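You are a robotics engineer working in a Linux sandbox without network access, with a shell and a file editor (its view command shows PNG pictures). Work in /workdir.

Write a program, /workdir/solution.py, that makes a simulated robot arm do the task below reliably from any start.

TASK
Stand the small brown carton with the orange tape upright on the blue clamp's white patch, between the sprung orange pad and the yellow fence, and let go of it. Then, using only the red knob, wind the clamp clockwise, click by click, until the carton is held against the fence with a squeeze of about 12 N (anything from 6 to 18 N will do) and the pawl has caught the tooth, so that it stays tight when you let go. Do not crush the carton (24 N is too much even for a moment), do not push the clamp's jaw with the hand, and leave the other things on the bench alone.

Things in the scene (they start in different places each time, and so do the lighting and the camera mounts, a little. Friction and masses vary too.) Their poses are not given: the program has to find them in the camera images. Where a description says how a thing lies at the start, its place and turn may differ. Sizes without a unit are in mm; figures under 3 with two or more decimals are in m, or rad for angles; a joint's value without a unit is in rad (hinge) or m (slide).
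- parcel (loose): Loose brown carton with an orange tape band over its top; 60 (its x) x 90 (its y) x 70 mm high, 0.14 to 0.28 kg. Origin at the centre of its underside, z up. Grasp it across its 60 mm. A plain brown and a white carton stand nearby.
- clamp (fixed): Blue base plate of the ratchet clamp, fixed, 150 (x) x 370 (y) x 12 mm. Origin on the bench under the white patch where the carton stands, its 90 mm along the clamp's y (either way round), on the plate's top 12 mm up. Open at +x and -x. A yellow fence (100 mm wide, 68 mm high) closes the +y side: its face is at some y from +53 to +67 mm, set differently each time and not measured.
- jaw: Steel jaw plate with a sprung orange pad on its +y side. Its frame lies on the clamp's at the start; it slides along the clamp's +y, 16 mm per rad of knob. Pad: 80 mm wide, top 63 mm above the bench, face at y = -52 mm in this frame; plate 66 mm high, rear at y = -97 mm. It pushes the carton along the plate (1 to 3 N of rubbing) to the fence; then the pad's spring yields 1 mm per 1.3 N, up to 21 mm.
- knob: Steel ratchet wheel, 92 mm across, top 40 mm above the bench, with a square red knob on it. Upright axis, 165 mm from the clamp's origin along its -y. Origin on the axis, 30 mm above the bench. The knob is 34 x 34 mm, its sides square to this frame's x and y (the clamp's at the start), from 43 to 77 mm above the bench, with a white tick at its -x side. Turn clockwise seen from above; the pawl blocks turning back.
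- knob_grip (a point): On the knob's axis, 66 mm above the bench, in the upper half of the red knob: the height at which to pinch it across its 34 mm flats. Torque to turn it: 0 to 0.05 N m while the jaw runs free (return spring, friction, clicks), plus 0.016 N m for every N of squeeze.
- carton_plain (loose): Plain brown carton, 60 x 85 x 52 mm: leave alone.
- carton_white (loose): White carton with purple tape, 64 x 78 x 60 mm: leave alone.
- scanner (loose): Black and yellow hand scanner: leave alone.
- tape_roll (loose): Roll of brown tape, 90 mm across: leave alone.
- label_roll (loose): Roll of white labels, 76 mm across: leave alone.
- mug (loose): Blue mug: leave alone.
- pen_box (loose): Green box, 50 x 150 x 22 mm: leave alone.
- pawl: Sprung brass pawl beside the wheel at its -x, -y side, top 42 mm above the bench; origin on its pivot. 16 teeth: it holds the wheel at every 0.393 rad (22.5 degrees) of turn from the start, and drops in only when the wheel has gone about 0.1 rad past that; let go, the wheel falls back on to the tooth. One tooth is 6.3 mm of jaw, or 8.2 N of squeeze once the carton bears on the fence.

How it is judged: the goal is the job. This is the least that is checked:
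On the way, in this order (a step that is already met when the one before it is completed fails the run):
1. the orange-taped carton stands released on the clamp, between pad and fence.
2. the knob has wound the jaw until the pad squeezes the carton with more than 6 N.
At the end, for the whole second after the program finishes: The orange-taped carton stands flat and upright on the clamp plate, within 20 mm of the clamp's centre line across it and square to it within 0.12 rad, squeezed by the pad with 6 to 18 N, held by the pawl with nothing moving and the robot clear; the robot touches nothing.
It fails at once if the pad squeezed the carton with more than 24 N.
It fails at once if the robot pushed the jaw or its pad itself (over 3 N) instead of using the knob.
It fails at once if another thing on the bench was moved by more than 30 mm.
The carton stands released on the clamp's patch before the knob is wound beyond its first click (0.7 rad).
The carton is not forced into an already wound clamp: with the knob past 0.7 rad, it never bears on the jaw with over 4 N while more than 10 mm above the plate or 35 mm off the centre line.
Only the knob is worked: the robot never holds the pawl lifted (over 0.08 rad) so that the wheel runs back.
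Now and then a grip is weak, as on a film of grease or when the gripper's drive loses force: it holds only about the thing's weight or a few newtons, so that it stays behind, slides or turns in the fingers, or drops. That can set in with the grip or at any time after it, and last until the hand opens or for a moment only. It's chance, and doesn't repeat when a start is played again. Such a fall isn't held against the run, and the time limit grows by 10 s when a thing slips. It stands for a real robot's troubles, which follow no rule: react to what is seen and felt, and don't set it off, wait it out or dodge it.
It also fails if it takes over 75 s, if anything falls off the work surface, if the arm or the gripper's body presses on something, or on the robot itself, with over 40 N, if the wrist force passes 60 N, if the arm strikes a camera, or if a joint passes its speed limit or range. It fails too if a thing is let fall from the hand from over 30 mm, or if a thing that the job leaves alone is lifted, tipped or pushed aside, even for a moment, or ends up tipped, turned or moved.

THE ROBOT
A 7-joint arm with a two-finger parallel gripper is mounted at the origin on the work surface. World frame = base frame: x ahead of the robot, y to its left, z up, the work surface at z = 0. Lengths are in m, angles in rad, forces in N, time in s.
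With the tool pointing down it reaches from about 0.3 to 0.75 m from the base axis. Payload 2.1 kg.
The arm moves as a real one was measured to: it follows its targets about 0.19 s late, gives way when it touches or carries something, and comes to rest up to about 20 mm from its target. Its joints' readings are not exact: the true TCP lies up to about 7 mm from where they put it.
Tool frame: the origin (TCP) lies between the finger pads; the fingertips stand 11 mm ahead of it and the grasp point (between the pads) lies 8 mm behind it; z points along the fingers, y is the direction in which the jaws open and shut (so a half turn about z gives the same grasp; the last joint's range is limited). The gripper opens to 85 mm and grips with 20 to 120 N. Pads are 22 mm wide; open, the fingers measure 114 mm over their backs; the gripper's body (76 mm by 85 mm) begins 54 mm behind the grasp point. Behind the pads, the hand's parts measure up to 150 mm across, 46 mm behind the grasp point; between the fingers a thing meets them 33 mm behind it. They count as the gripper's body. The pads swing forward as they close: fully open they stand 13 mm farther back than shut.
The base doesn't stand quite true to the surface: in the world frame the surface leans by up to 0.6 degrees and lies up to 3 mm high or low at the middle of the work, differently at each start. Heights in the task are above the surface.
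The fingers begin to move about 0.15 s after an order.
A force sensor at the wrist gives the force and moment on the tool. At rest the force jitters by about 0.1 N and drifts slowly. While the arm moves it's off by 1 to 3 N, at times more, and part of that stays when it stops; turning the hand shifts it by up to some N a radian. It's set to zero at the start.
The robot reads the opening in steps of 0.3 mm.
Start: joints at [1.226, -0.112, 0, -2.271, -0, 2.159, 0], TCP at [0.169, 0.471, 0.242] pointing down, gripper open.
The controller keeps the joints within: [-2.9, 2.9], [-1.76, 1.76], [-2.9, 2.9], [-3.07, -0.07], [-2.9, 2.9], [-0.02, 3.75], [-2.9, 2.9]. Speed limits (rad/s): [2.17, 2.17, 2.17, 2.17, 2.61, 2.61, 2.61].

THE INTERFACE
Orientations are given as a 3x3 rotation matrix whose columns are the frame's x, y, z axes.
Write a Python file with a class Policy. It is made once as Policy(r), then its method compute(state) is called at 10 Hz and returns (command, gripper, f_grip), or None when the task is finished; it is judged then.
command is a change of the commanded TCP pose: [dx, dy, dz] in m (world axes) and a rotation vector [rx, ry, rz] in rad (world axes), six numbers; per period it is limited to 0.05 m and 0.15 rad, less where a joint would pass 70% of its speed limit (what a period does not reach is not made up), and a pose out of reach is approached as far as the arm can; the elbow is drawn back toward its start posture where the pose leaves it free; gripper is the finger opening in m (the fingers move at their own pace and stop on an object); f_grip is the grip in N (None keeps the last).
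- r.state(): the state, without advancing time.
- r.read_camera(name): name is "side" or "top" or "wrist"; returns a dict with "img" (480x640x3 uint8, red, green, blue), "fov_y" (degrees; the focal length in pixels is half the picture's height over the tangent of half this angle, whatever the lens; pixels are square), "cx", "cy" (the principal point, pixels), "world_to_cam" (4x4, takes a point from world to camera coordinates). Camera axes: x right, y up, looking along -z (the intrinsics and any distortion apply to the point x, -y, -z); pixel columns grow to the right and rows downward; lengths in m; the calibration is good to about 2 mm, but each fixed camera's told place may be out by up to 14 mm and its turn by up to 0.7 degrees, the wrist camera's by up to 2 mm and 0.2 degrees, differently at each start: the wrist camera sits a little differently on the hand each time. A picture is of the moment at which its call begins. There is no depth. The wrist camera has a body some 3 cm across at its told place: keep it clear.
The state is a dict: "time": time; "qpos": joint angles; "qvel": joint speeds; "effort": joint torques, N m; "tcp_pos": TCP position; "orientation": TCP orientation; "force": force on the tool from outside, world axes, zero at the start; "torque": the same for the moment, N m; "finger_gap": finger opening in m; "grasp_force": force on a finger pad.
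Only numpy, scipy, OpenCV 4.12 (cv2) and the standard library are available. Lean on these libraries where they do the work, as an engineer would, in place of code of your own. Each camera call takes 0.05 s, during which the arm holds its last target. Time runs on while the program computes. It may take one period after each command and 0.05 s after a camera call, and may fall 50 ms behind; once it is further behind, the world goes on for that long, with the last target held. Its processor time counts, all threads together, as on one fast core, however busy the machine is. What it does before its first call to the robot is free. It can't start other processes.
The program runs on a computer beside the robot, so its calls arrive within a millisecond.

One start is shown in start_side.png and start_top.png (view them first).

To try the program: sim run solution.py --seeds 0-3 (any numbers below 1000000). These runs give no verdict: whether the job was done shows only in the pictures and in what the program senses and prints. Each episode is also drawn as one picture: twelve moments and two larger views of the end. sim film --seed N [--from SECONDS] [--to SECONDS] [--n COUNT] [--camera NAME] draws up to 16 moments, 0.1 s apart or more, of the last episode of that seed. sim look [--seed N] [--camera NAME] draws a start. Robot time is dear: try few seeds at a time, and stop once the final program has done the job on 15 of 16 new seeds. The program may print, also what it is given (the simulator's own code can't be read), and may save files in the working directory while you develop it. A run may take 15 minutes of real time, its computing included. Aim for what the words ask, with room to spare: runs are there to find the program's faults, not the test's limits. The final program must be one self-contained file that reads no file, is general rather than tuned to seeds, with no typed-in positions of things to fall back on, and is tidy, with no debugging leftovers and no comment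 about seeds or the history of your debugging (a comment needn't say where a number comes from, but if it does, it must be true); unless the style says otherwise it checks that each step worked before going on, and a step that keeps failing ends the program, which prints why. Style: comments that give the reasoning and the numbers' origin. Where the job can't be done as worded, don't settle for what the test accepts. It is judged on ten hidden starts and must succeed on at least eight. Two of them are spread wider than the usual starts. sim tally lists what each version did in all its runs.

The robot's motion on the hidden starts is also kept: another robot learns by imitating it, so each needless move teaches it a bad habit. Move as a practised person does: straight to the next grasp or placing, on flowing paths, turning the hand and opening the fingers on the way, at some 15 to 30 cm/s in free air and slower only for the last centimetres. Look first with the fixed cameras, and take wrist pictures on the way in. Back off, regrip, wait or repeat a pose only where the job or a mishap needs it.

View /workdir/start_side.png

View /workdir/start_top.png

```bash
cd /workdir; ls -la; sim --help; nproc; python3 -c "import numpy, scipy, cv2; print(numpy.__version__, scipy.__version__, cv2.__version__)"
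```

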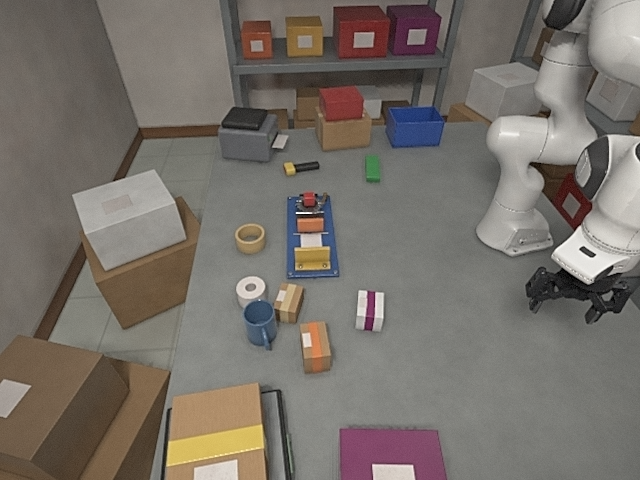

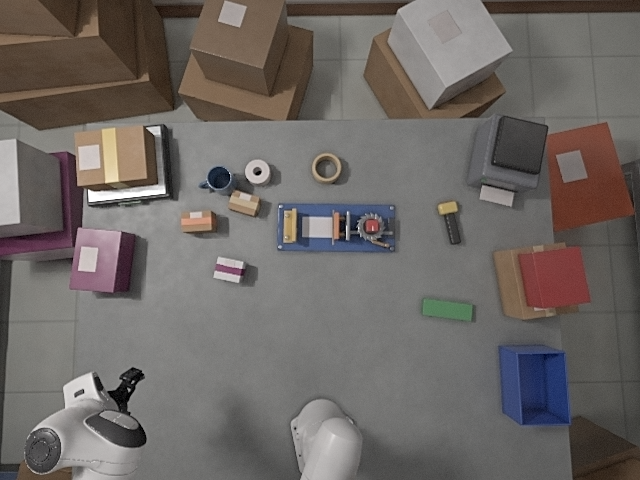

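```text
total 836
drwxr-xr-x  3 agent agent   4096 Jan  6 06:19 .
drwxr-xr-x 23 root  root    4096 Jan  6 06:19 ..
drwxr-xr-x  2 agent agent   4096 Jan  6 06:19 pics
-rw-r--r--  1 agent agent 429779 Jan  1  1970 start_side.png
-rw-r--r--  1 agent agent 412515 Jan  1  1970 start_top.png
usage: sim [-h] {run,look,film,tally} ...

positional arguments:
  {run,look,film,tally}

options:
  -h, --help            show this help message and exit
4
2.3.5 1.16.1 4.12.0
```

```bash
cd /workdir; sim run --help; sim look --help; sim film --help; sim tally; for s in 1 2 3 4 5 6; do sim look --seed $s --camera top; done; sim look --seed 1 --camera wrist; ls pics
```

```text
usage: sim run [-h] [--seeds SEEDS] [--film] program

positional arguments:
  program

options:
  -h, --help     show this help message and exit
  --seeds SEEDS
  --film
usage: sim look [-h] [--seed SEED] [--camera CAMERA]

options:
  -h, --help       show this help message and exit
  --seed SEED
  --camera CAMERA
usage: sim film [-h] [--seed SEED] [--from START] [--to STOP] [--n N]
                [--camera CAMERA]

options:
  -h, --help       show this help message and exit
  --seed SEED
  --from START
  --to STOP
  --n N
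  --camera CAMERA
no runs yet
picture: /workdir/pics/look_1.png
picture: /workdir/pics/look_2.png
picture: /workdir/pics/look_3.png
picture: /workdir/pics/look_4.png
picture: /workdir/pics/look_5.png
picture: /workdir/pics/look_6.png
picture: /workdir/pics/look_7.png
look_1.png
look_2.png
look_3.png
look_4.png
look_5.png
look_6.png
look_7.png
```

```bash
cd /workdir; python3 -c "
import cv2,numpy as np
ims=[cv2.imread(f'pics/look_{i}.png') for i in range(1,8)]
print([i.shape for i in ims])
cv2.imwrite('m.png',np.vstack([np.hstack(ims[0:3]),np.hstack(ims[3:6])]))"
```

View /workdir/m.png

View /workdir/pics/look_7.png

```text
[(480, 640, 3), (480, 640, 3), (480, 640, 3), (480, 640, 3), (480, 640, 3), (480, 640, 3), (480, 640, 3)]
```

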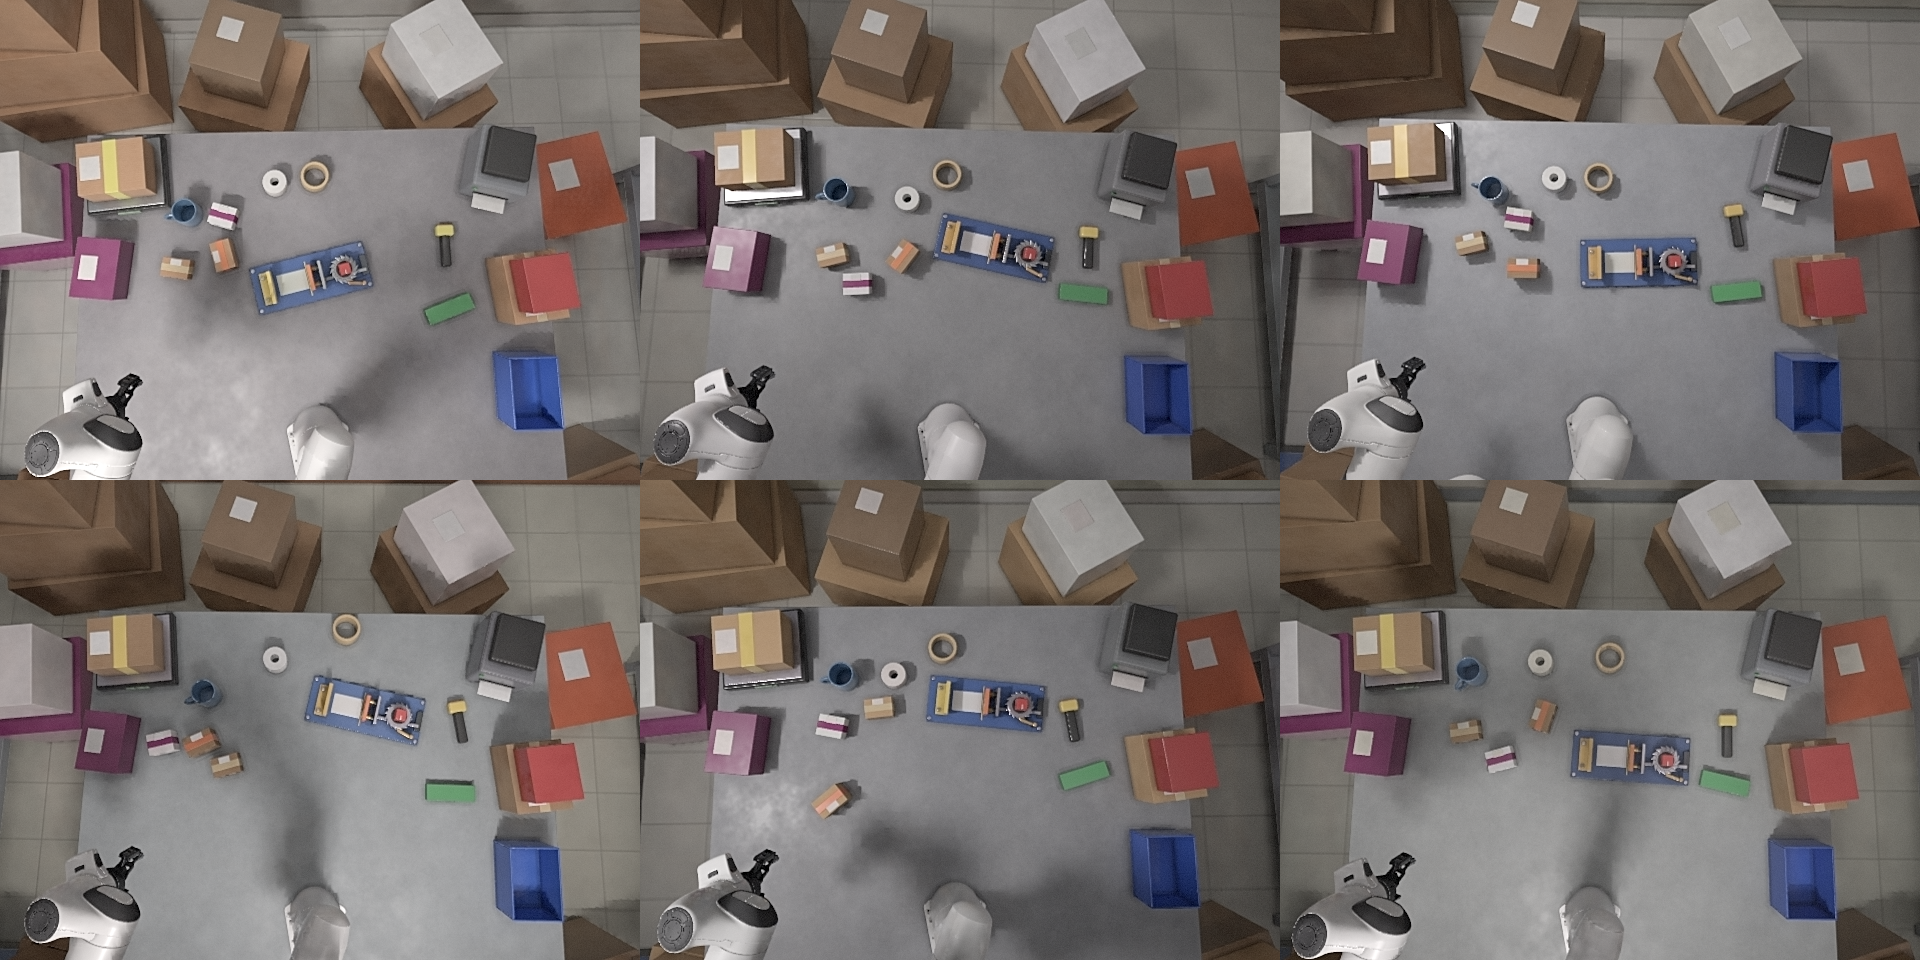

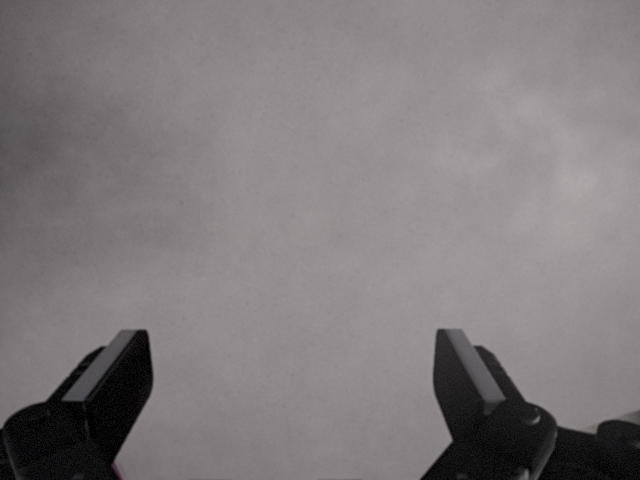

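```bash
cd /workdir; mkdir -p d; cat > probe.py <<'E'
import numpy as np, pickle, time
class Policy:
    def __init__(s,r): s.r=r
    def compute(s,st):
        c={n:s.r.read_camera(n) for n in ('top','side','wrist')}
        print(st)
        for n in c: print(n,{k:v for k,v in c[n].items() if k!='img'})
        pickle.dump((st,c),open('d/start_%d.pkl'%(time.time()*1000),'wb'))
        return None
E
sim run probe.py --seeds 1-2; ls d
```

```text
seed 1: ran (1.45 s)
  peaks (forces smoothed over 0.04 s; joint_speed as a share of its limit): {'wrist_N': 0.04, 'joint_speed': 0.0}
  printed:
    {'time': 0.0, 'qpos': array([ 1.22600105e+00, -1.07904939e-01,  1.11332688e-06, -2.27172364e+00,
            1.23219289e-06,  2.15933827e+00, -2.26752442e-06]), 'qvel': array([-0.00077337, -0.00063537,  0.00115434,  0.00044664,  0.00037675,
            0.00043563,  0.00023498]), 'effort': array([ -0.21504754, -26.66618737,  -0.32512046,  22.92032782,
             0.58817415,   2.57600434,  -0.07033514]), 'tcp_pos': array([0.16877188, 0.4699338 , 0.24006296]), 'orientation': array([[ 3.37998089e-01,  9.41145576e-01, -1.51524521e-03],
           [ 9.41136131e-01, -3.38001485e-01, -4.21641424e-03],
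           [-4.48041474e-03, -9.12061530e-07, -9.99989963e-01]]), 'force': array([0., 0., 0.]), 'torque': array([ 0.00263465, -0.00602797,  0.00178343]), 'grasp_force': 0.0, 'finger_gap': 0.085536}
    top {'fov_y': 61.3584729679729, 'cx': 311.72781617353724, 'cy': 231.19426894538483, 'world_to_cam': array([[-0.01984119, -0.99977082, -0.00803985,  0.03603055],
           [ 0.9931103 , -0.02063663,  0.11535188, -0.59279451],
           [-0.11549136, -0.00569573,  0.99329215, -1.23593815],
           [ 0.        ,  0.        ,  0.        ,  1.        ]])}
    side {'fov_y': 62.63568608339942, 'cx': 314.8189105831759, 'cy': 234.0743977141748, 'world_to_cam': array([[-0.99631819,  0.08556737, -0.005319  ,  0.59212609],
           [-0.06052886, -0.65812776,  0.75046926, -0.00652807],
           [ 0.0607151 ,  0.74802812,  0.66088396, -1.23967181],
           [ 0.        ,  0.        ,  0.        ,  1.        ]])}
    wrist {'fov_y': 53.002883870345585, 'cx': 317.99830810668766, 'cy': 240.93328565359076, 'world_to_cam': array([[-9.41160047e-01,  3.37960849e-01,  4.79984281e-04,
            -5.56812039e-03],
           [-3.23601408e-01, -9.00760181e-01, -2.89677796e-01,
             5.13181101e-01],
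           [-9.74674030e-02, -2.72788492e-01,  9.57124101e-01,
            -2.33663331e-01],
           [ 0.00000000e+00,  0.00000000e+00,  0.00000000e+00,
             1.00000000e+00]])}
seed 2: ran (1.45 s)
  peaks (forces smoothed over 0.04 s; joint_speed as a share of its limit): {'wrist_N': 0.04, 'joint_speed': 0.0}
  printed:
    {'time': 0.0, 'qpos': array([ 1.22600794e+00, -1.07937943e-01,  4.47780660e-06, -2.27173567e+00,
           -4.40873030e-06,  2.15934287e+00,  1.18480251e-06]), 'qvel': array([ 6.01795929e-04, -2.35606672e-04,  4.90615594e-04, -9.14798467e-04,
            3.61189910e-04,  3.92942409e-05,  2.47540412e-04]), 'effort': array([-2.26091249e-02, -2.69313031e+01, -1.27444038e-01,  2.28189423e+01,
            5.81146688e-01,  2.55052958e+00, -7.92020702e-02]), 'tcp_pos': array([0.16876779, 0.46993452, 0.24007441]), 'orientation': array([[ 3.37988797e-01,  9.41148935e-01, -1.50180228e-03],
           [ 9.41139590e-01, -3.37992134e-01, -4.19407174e-03],
           [-4.45484351e-03,  4.14368027e-06, -9.99990077e-01]]), 'force': array([0., 0., 0.]), 'torque': array([ 0.00066353,  0.00346167, -0.00188536]), 'grasp_force': 0.0, 'finger_gap': 0.085536}
    top {'fov_y': 61.3584729679729, 'cx': 311.72781617353724, 'cy': 231.19426894538483, 'world_to_cam': array([[ 0.01320009, -0.99978407,  0.01604909, -0.00688925],
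           [ 0.99210072,  0.0150977 ,  0.12453198, -0.61180063],
           [-0.1247474 ,  0.01427848,  0.99208579, -1.24223933],
           [ 0.        ,  0.        ,  0.        ,  1.        ]])}
    side {'fov_y': 62.63568608339942, 'cx': 314.8189105831759, 'cy': 234.0743977141748, 'world_to_cam': array([[-0.99925602,  0.03844022, -0.00312197,  0.62350822],
           [-0.02822218, -0.67365899,  0.73850327, -0.0252387 ],
           [ 0.02628509,  0.73804195,  0.67424267, -1.24084441],
           [ 0.        ,  0.        ,  0.        ,  1.        ]])}
    wrist {'fov_y': 53.002883870345585, 'cx': 317.99830810668766, 'cy': 240.93328565359076, 'world_to_cam': array([[-9.41160052e-01,  3.37960837e-01,  4.79851104e-04,
            -5.56554473e-03],
           [-3.23599727e-01, -9.00755630e-01, -2.89693824e-01,
             5.13184048e-01],
           [-9.74729387e-02, -2.72803534e-01,  9.57119250e-01,
            -2.33664608e-01],
           [ 0.00000000e+00,  0.00000000e+00,  0.00000000e+00,
             1.00000000e+00]])}
2 run
start_1799216437859.pkl
start_1799216438646.pkl
```

```bash
cd /workdir; python3 -c "
import cv2,numpy as np
ims=[cv2.imread(f'pics/look_{i}.png') for i in range(1,7)]
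c=[cv2.resize(i[170:340,140:440],None,fx=3,fy=3,interpolation=cv2.INTER_CUBIC) for i in ims]
cv2.imwrite('m.png',np.vstack([np.hstack(c[0:2]),np.hstack(c[2:4]),np.hstack(c[4:6])]))"
```

View /workdir/m.png

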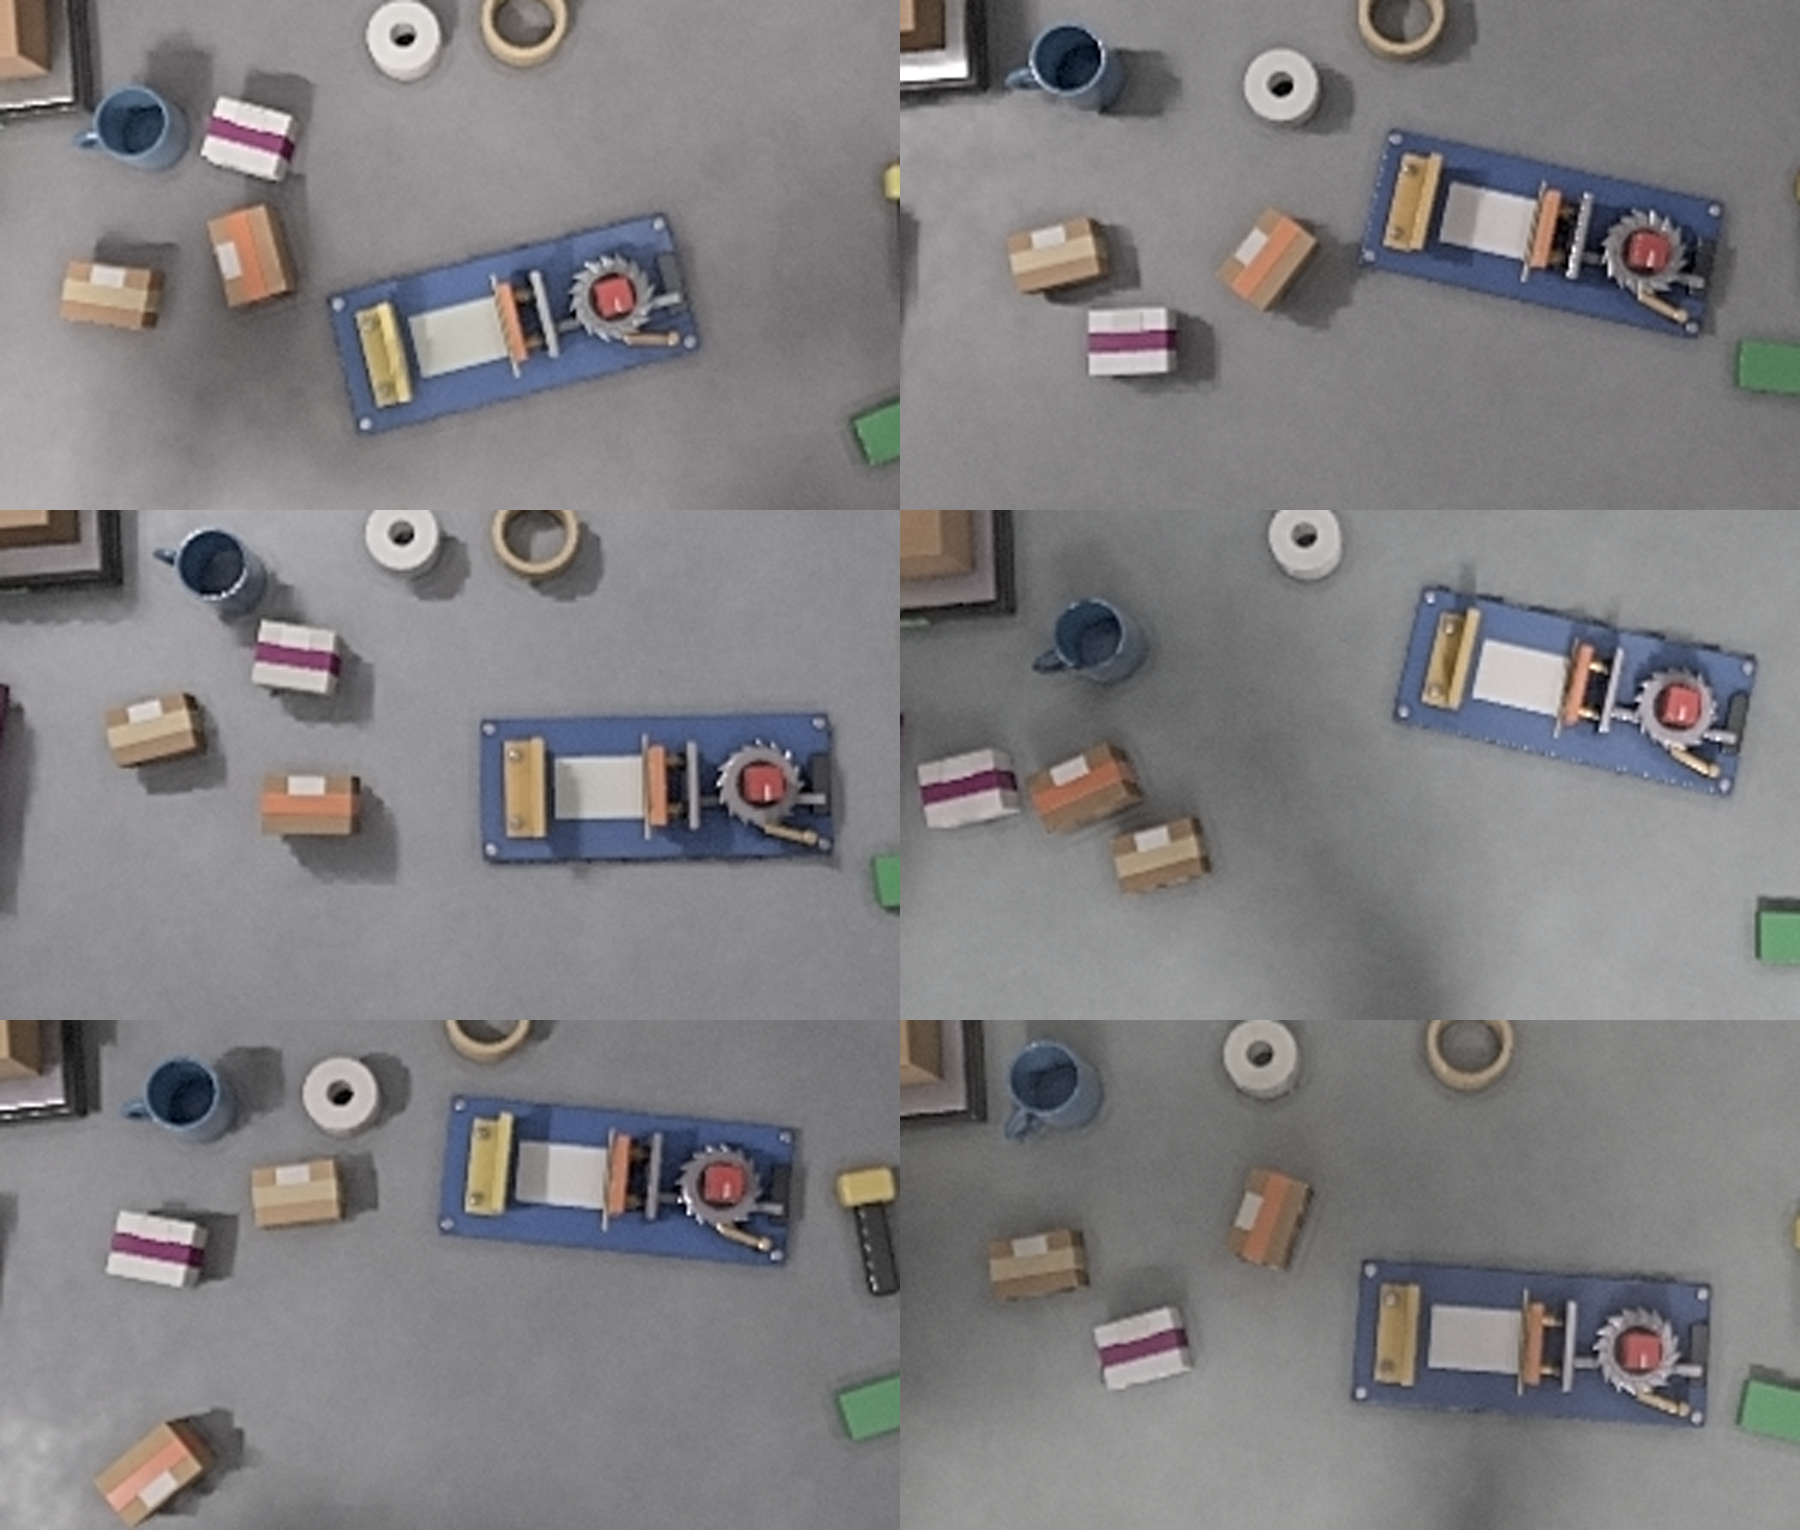

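```bash
cd /workdir; mkdir -p looks; for s in $(seq 1 40); do p=$(sim look --seed $s --camera top | awk '{print $2}'); mv $p looks/top_$s.png; done; python3 -c "
import cv2,numpy as np
ims=[cv2.imread(f'looks/top_{i}.png') for i in range(7,37)]
c=[i[130:370,110:470] for i in ims]
cv2.imwrite('m.png',np.vstack([np.hstack(c[k:k+5]) for k in range(0,30,5)]))
np.set_printoptions(linewidth=200)
for s,(x,y) in {3:(243,268),5:(190,320),6:(263,236)}.items():
  h=cv2.cvtColor(cv2.imread(f'looks/top_{s}.png').astype(np.float32)/255,cv2.COLOR_BGR2HSV)
  print(h[y-10:y+11,x-10:x+11,0].round().astype(int)[::2]);print((100*h[y-10:y+11,x-10:x+11,1]).round().astype(int)[::2])
"
```

View /workdir/m.png

```text
[[26 28 26 23 21 20 18 24 20 20 20 20 18 20 21 23 26 25 24 24 26]
 [27 27 26 28 27 23 22 24 20 20 20 20 22 26 27 27 27 27 27 27 27]
 [25 25 24 24 22 23 20 17 18 18 18 21 20 22 23 24 25 25 26 25 27]
 [21 21 20 20 19 19 18 17 19 18 17 17 18 19 20 20 21 21 22 22 22]
 [19 19 18 19 18 18 18 19 18 18 18 18 18 18 18 18 19 19 19 19 19]
 [19 19 19 19 19 19 18 18 18 18 18 19 19 18 19 18 19 19 19 19 18]
 [20 20 20 20 20 20 20 20 20 20 20 20 20 20 20 20 20 20 20 19 20]
 [23 23 23 24 24 24 24 23 24 24 24 24 23 23 24 24 23 23 24 23 23]
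 [27 26 27 28 27 27 27 28 27 28 27 28 27 28 28 28 27 28 27 27 27]
 [26 27 28 27 28 28 28 28 28 27 27 27 28 27 27 28 27 27 28 28 27]
 [22 25 25 23 23 25 25 25 24 24 27 26 26 26 26 26 26 25 26 26 27]]
[[18 17 16 11  9  8  6  6  6  6  6  6  6  8  9 13 15 16 16 17 16]
 [29 28 25 13  8  6  5  5  4  4  4  4  5  7  9 16 23 26 28 28 28]
 [34 32 29 16 11  9  7  7  6  6  6  7  7  9 12 21 30 33 35 35 35]
 [40 40 37 26 21 19 18 18 18 17 17 18 18 19 22 31 38 39 41 41 41]
 [46 45 44 43 43 41 41 41 41 41 41 42 41 42 43 45 45 46 46 46 45]
 [48 48 47 46 47 47 46 47 47 46 47 46 47 47 48 48 47 48 48 48 48]
 [45 45 45 45 45 45 45 46 45 44 44 45 46 44 45 45 45 45 45 45 45]
 [39 40 39 40 40 40 40 39 40 40 40 40 40 40 40 40 41 41 41 41 40]
 [32 31 34 34 33 32 33 33 32 33 32 32 32 32 33 32 34 32 33 33 33]
 [24 24 24 24 25 25 25 25 25 25 26 26 25 25 25 26 25 25 26 25 25]
 [12 15 22 20 20 21 21 21 25 22 24 25 25 25 25 25 24 25 24 23 24]]
[[320   0  15  20  23  27  28  29  30  31  30  29  29  28  26  23  22  20  18  17  16]
 [ 20  24  24  29  29  31  31  31  30  29  29  27  25  24  21  19  18  17  16  16  16]
 [ 25  28  30  29  31  31  30  29  29  27  25  22  20  19  18  17  16  16  16  17  16]
 [ 29  31  31  31  30  29  28  26  24  21  20  18  17  15  16  15  16  17  17  19  21]
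 [ 30  30  29  28  27  25  23  21  19  17  16  15  15  15  15  16  17  19  21  24  25]
 [ 29  28  26  24  21  20  18  17  16  15  14  14  14  15  16  17  20  23  25  28  29]
 [ 25  23  21  19  17  16  15  15  15  15  14  14  13  15  16  17  21  25  28  29  30]
 [ 20  18  17  16  15  14  14  15  15  14  14  14  14  13  15  19  23  25  28  29  29]
 [ 16  15  15  15  15  14  15  14  15  12  14  14  16  16  20  21  25  27  26  27  29]
 [ 15  15  15  16  17  18  18  19  17  18  19  16  19  23  25  26  26  27  28  26  22]
 [ 15  17  19  20  22  24  25  25  26  25  25  26  27  27  29  25  26  28  24  17  15]]
[[ 2  2  3  6  9 13 18 21 24 28 30 32 34 35 36 37 39 38 35 36 45]
 [ 4  7 10 15 19 22 26 29 31 32 34 35 37 39 40 39 40 40 39 39 36]
 [13 17 20 24 27 29 31 33 35 36 38 39 40 39 40 40 41 41 41 40 39]
 [22 24 28 30 32 33 34 35 37 39 39 38 39 39 40 40 40 40 39 40 42]
 [29 31 33 34 34 36 37 39 37 37 38 38 38 38 37 36 37 37 40 37 36]
 [33 34 35 36 39 37 36 36 36 36 37 36 33 31 28 24 28 31 31 32 32]
 [35 37 37 35 34 34 34 34 33 32 30 27 22 17 14 13 13 17 23 26 28]
 [35 33 33 33 33 32 31 30 28 24 19 14 12  9  8  8  8 10 13 19 21]
 [32 32 33 32 32 30 27 23 17 13 10  8  7  7  7  8  9 12 15 25 30]
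 [32 33 33 32 32 32 24 17 13 10  8  7  8  9  9 12 16 27 28 19 13]
 [33 33 34 37 37 33 30 23 15 12 10 10 11 14 19 26 28 20 14  8  4]]
[[27 28 32 30 31 29 27 24 23 22 21 20 20 20 20 22 24 26 28 28 30]
 [33 32 34 33 31 28 26 23 22 20 20 19 20 20 21 23 24 27 30 29 30]
 [33 32 34 32 32 27 23 21 21 20 19 19 20 21 22 24 27 28 30 30 30]
 [35 37 34 32 32 25 22 21 20 19 19 19 21 22 24 26 28 29 29 30 30]
 [32 34 32 30 26 24 21 20 20 19 19 20 21 23 25 28 28 29 28 30 29]
 [32 34 32 27 24 20 20 19 20 19 20 21 23 24 27 28 28 29 28 29 29]
 [30 30 28 24 22 20 19 19 19 20 21 22 25 27 28 29 28 29 28 27 28]
 [29 27 24 23 21 21 19 19 19 21 22 23 26 28 29 29 30 28 29 25 28]
 [27 25 24 21 20 19 20 19 20 21 23 25 27 28 28 29 27 28 26 28 24]
 [26 23 21 20 20 19 20 20 21 22 24 26 28 28 30 28 28 26 28 27 26]
 [23 22 20 20 20 20 19 21 22 23 26 27 28 28 30 29 27 28 28 22 24]]
[[ 9 14 18 22 27 29 32 37 41 43 45 47 46 46 45 42 40 37 33 31 28]
 [ 9 14 11 11 14 18 24 33 40 43 45 46 47 45 43 43 39 36 33 30 28]
 [12 10  9 10 11 14 19 26 37 42 45 46 46 43 42 40 36 33 32 30 27]
 [11  9  9 10 12 16 23 35 41 43 45 45 42 41 42 38 34 32 30 28 23]
 [ 9  9 10 12 15 20 31 39 44 45 45 44 41 42 39 36 34 30 28 27 26]
 [ 9 10 11 14 18 28 39 43 45 47 46 42 42 42 36 34 32 29 26 32 31]
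 [14 15 16 20 26 35 41 44 45 45 43 42 41 37 34 32 29 27 28 29 28]
 [29 32 36 37 39 42 45 47 45 44 42 41 37 36 33 31 28 27 26 21 15]
 [34 36 41 42 43 46 46 46 44 42 42 39 35 33 31 28 27 28 26 18 10]
 [37 41 42 43 45 46 47 46 43 42 39 36 34 32 30 26 29 29 22 12  7]
 [34 38 40 42 44 45 45 43 43 41 37 34 32 30 29 29 29 26 13  8  5]]
```

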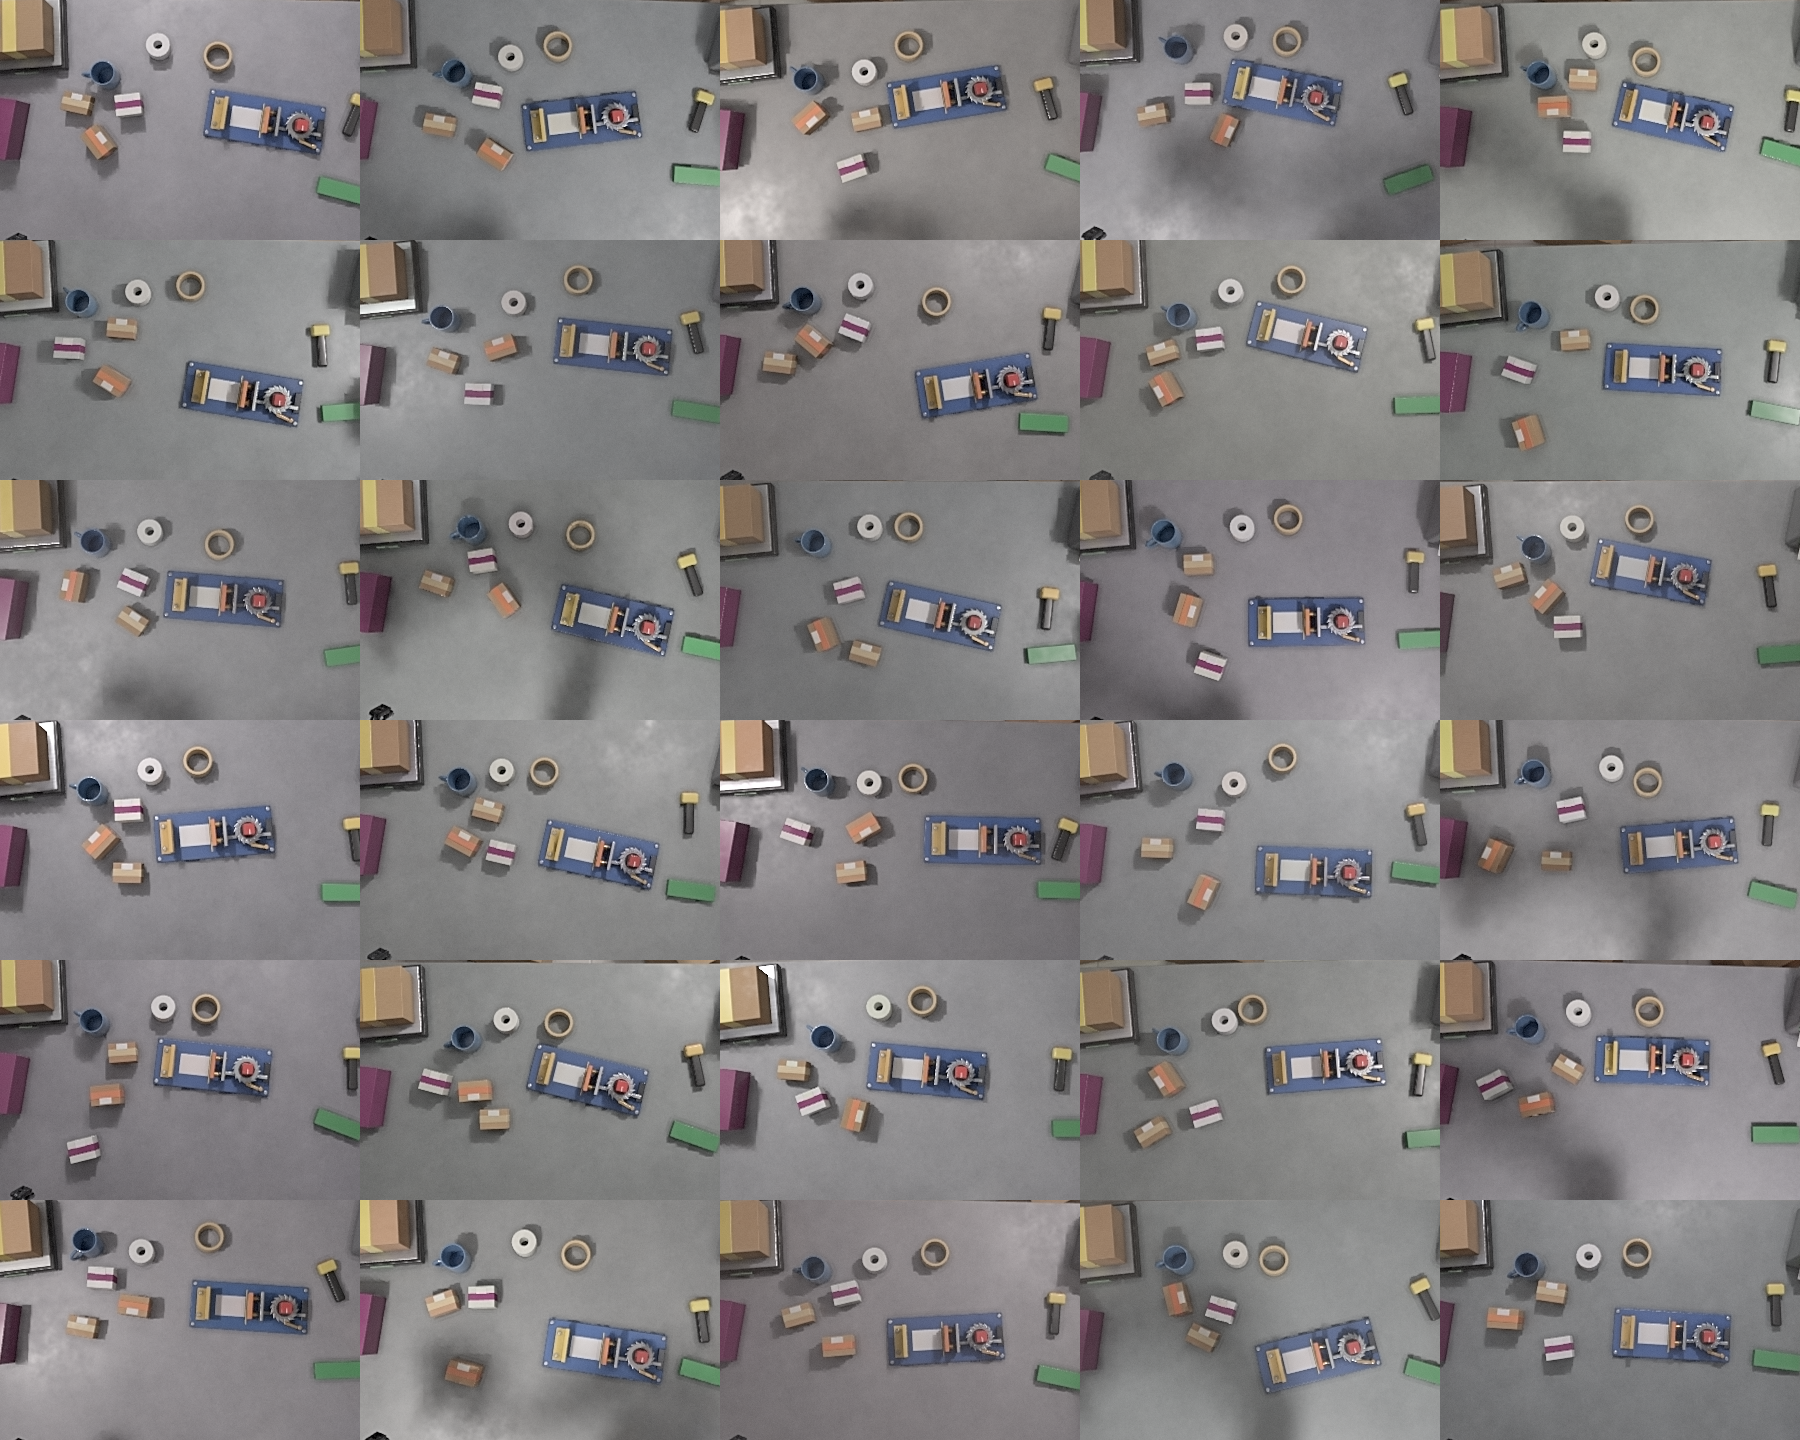

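```bash
cd /workdir; cat > vis0.py <<'E'
import numpy as np, cv2
from scipy.spatial.transform import Rotation
def rot2(a): return np.array([[np.cos(a),-np.sin(a)],[np.sin(a),np.cos(a)]])
class View:
    def __init__(s,shot):
        s.img=shot['img']; f=s.img.shape[0]/2/np.tan(np.radians(shot['fov_y'])/2)
        K=np.array([[f,0,shot['cx']],[0,f,shot['cy']],[0,0,1]])
        T=np.asarray(shot['world_to_cam']); s.P=K@np.diag([1,-1,-1])@T[:3]; s.eye=-T[:3,:3].T@T[:3,3]
    def project(s,p):
        h=p@s.P[:,:3].T+s.P[:,3]; return h[...,:2]/h[...,2:]
    def plan(s,z,lo,hi,res):
        A=np.array([[res,0,lo[0]],[0,res,lo[1]],[0,0,z],[0,0,1]])
        n=np.round((np.array(hi)-lo)/res).astype(int)
        return cv2.warpPerspective(s.img,s.P@A,tuple(n),flags=cv2.INTER_LINEAR|cv2.WARP_INVERSE_MAP)
LO=np.array([.2,-.45]);HI=np.array([.85,.55]);RES=.002
def hsv_plan(v,z):
    im=v.plan(z,LO,HI,RES).astype(np.float32)/255
    g=np.median(im[::6,::6].reshape(-1,3),axis=0)
    return cv2.split(cv2.cvtColor(im*(g.mean()/g).astype(np.float32),cv2.COLOR_RGB2HSV))
def rects(m):
    for c in cv2.findContours(m.astype(np.uint8),cv2.RETR_EXTERNAL,cv2.CHAIN_APPROX_SIMPLE)[0]:
        if cv2.contourArea(c)<20: continue
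        ce,(w,h),a=cv2.minAreaRect(c); a=np.radians(a)
        if w>h: w,h,a=h,w,a+np.pi/2
        yield LO+np.array(ce)*RES,w*RES,h*RES,a
def clamp(v):
    h,s,_=hsv_plan(v,.012)
    m=cv2.morphologyEx(((h>205)&(h<240)&(s>.3)).astype(np.uint8),cv2.MORPH_CLOSE,np.ones((7,7)))
    c,w,l,a=min(rects(m),key=lambda r:abs(r[1]-.15)+abs(r[2]-.37))
    h,s,_=hsv_plan(v,.077)
    k=min(rects(((h>345)|(h<9))&(s>.4)),key=lambda r:np.linalg.norm(r[0]-c)+3*abs(r[1]-.034)+3*abs(r[2]-.034))
    if (rot2(a).T@(k[0]-c))[1]>0: a+=np.pi
    a=(a+np.pi)%(2*np.pi)-np.pi
    return c,w,l,a,k
def parcel(v,cl):
    h,s,_=hsv_plan(v,.07)
    r=[r for r in rects((h>8)&(h<23)&(s>.28)) if (abs(rot2(cl[3]).T@(r[0]-cl[0]))>[.075,.185]).any()]
    r.sort(key=lambda r:abs(r[1]-.024)+abs(r[2]-.09))
    return r
E
python3 -c "
from vis0 import *
import pickle,glob
np.set_printoptions(precision=3,suppress=True)
st,c=pickle.load(open(sorted(glob.glob('d/start*'))[0],'rb'))
for i in range(1,41):
  c['top']['img']=cv2.imread(f'looks/top_{i}.png')[...,::-1].copy()
  v=View(c['top']);cl=clamp(v);p=parcel(v,cl)
  print(i,cl[0],np.array(cl[1:4]),rot2(cl[3]).T@(cl[4][0]-cl[0]),np.array(cl[4][1:3]),[np.r_[q[0],q[1:]] for q in p[:2]])
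"
cat > rec.py <<'E'

import pickle as _pk, time as _tm
_Inner=Policy
class _R:
    def __init__(s,r,log): s.r=r; s.log=log
    def state(s): return s.r.state()
    def read_camera(s,n):
        st=s.r.state(); c=s.r.read_camera(n); s.log['shots'].append((n,st,c)); return c
class Policy:
    def __init__(s,r):
        s.log={'shots':[],'steps':[]}; s.p=_Inner(_R(r,s.log)); s.name='d/run_%d.pkl'%(_tm.time()*1000)
    def dump(s):
        _pk.dump(s.log,open(s.name,'wb')); print(s.name)
    def compute(s,st):
        t=_tm.process_time()
        try: o=s.p.compute(st)
        except BaseException:
            s.dump(); raise
        s.log['steps'].append((st,o,_tm.process_time()-t,dict(getattr(s.p,'dbg',{}))))
        if o is None: s.dump()
        return o
E
cat > ex1.py <<'E'
def down(a): return np.array([[np.cos(a),np.sin(a),0],[np.sin(a),-np.cos(a),0],[0,0,-1]])
class Policy:
    def __init__(s,r): s.r=r; s.g=s.run(); s.grip=.085
    def compute(s,st):
        s.st=st; return next(s.g,None)
    def go(s,p,a,T,hold,shots=True):
        p0,a0=s.p.copy(),s.a; n=int(T*10)
        for i in range(1,n+1):
            u=i/n; u=u*u*(3-2*u); q=p0+(np.array(p)-p0)*u; b=a0+(a-a0)*u
            d=np.r_[q-s.p,0,0,b-s.a]; s.p,s.a=q,b
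            if shots and i%4==0: s.r.read_camera('wrist')
            yield d,s.grip,40
        for i in range(hold): yield np.zeros(6),s.grip,40
        s.r.read_camera('wrist')
    def run(s):
        v=View(s.r.read_camera('top')); s.r.read_camera('side'); cl=clamp(v); pa=parcel(v,cl)[0]
        s.p=s.st['tcp_pos'].copy(); R=s.st['orientation']; s.a=np.arctan2(R[1,0],R[0,0])
        a=(pa[3]+np.pi/2)%np.pi; k=cl[4][0]; y=rot2(cl[3])[:,1]; o=k+.165*y; b=cl[3]+np.pi/2
        print(cl,pa)
        yield from s.go([*pa[0],.16],a,1.8,8)
        yield from s.go([*pa[0],.11],a,.8,8)
        yield from s.go([*(o+.08*y),.16],b,1.5,8)
        yield from s.go([*o,.16],b,.8,8)
        yield from s.go([*o,.11],b,.8,8)
        s.grip=.055
        yield from s.go([*k,.12],b,1.2,8)
        yield from s.go([*k,.12],b-2.5,4,8,False)
E
cat vis0.py ex1.py rec.py > t.py; sim run t.py --seeds 1
```

```text
1 [0.451 0.034] [0.147 0.354 0.221] [ 0.005 -0.108] [0.032 0.042] [array([0.521, 0.298, 0.031, 0.099, 1.906])]
2 [ 0.542 -0.109] [ 0.145  0.36  -0.243] [-0.001 -0.106] [0.031 0.04 ] [array([0.52 , 0.175, 0.024, 0.095, 0.879])]
3 [ 0.494 -0.123] [0.148 0.366 0.   ] [-0.001 -0.098] [0.042 0.042] [array([0.48 , 0.234, 0.03 , 0.097, 3.117])]
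4 [ 0.559 -0.096] [ 0.136  0.339 -0.668] [ 0.104 -0.103] [0.031 0.038] [array([0.504, 0.364, 0.036, 0.102, 0.335])]
5 [ 0.62  -0.084] [ 0.148  0.367 -0.119] [ 0.001 -0.107] [0.033 0.035] [array([0.334, 0.387, 0.027, 0.106, 0.62 ])]
6 [0.742 0.423] [0.067 0.069 0.464] [-0.55  -0.418] [0.018 0.032] [array([0.581, 0.177, 0.027, 0.091, 1.228]), array([ 0.447, -0.094,  0.023,  0.068,  1.406])]
7 [ 0.528 -0.173] [ 0.151  0.367 -0.181] [-0.  -0.1] [0.04  0.042] [array([0.472, 0.343, 0.024, 0.105, 2.301])]
8 [ 0.535 -0.035] [0.147 0.365 0.103] [-0.    -0.104] [0.035 0.043] [array([0.434, 0.233, 0.025, 0.098, 2.547])]
9 [ 0.611 -0.052] [0.146 0.365 0.142] [ 0.003 -0.106] [0.03 0.03] [array([0.552, 0.367, 0.032, 0.098, 0.644])]
10 [0.629 0.041] [ 0.139  0.322 -0.238] [ 0.001 -0.124] [0.022 0.024] [array([0.508, 0.201, 0.03 , 0.096, 1.132])]
11 [ 0.549 -0.073] [ 0.146  0.36  -0.245] [ 0.003 -0.101] [0.03  0.041] [array([0.583, 0.293, 0.038, 0.102, 0.   ])]
12 [ 0.433 -0.073] [ 0.143  0.314 -0.19 ] [ 0.001 -0.125] [0.024 0.04 ] [array([0.476, 0.302, 0.031, 0.102, 2.58 ])]
13 [ 0.611 -0.167] [ 0.07   0.305 -0.133] [-0.037 -0.074] [0.03  0.036] [array([0.578, 0.211, 0.032, 0.095, 0.278])]
14 [ 0.453 -0.142] [0.147 0.365 0.137] [-0.003 -0.1  ] [0.036 0.042] [array([0.598, 0.357, 0.033, 0.105, 2.42 ])]
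seed 1: ran (19.15 s, 0.1 s of it while the program computed)
  peaks (forces smoothed over 0.04 s; joint_speed as a share of its limit): {'wrist_N': 1.35, 'joint_speed': 0.57}
  printed:
    (array([0.45061903, 0.03419525]), 0.14692031860351562, 0.35393743896484375, np.float64(0.22104706429799803), (array([ 0.47889999, -0.06970001]), 0.03225522994995117, 0.0417420654296875, np.float64(0.32175053946722293))) (array([0.52149756, 0.29817358]), 0.03096098518371582, 0.099382568359375, np.float64(1.9064348851622328))
    d/run_1799216787276.pkl
seed 1 drawn, picture: /workdir/pics/film_3_1.png
1 run
Traceback (most recent call last):
  File "<string>", line 8, in <module>
    v=View(c['top']);cl=clamp(v);p=parcel(v,cl)
                        ~~~~~^^^
  File "/workdir/vis0.py", line 31, in clamp
    k=min(rects(((h>345)|(h<9))&(s>.4)),key=lambda r:np.linalg.norm(r[0]-c)+3*abs(r[1]-.034)+3*abs(r[2]-.034))
ValueError: min() iterable argument is empty
```

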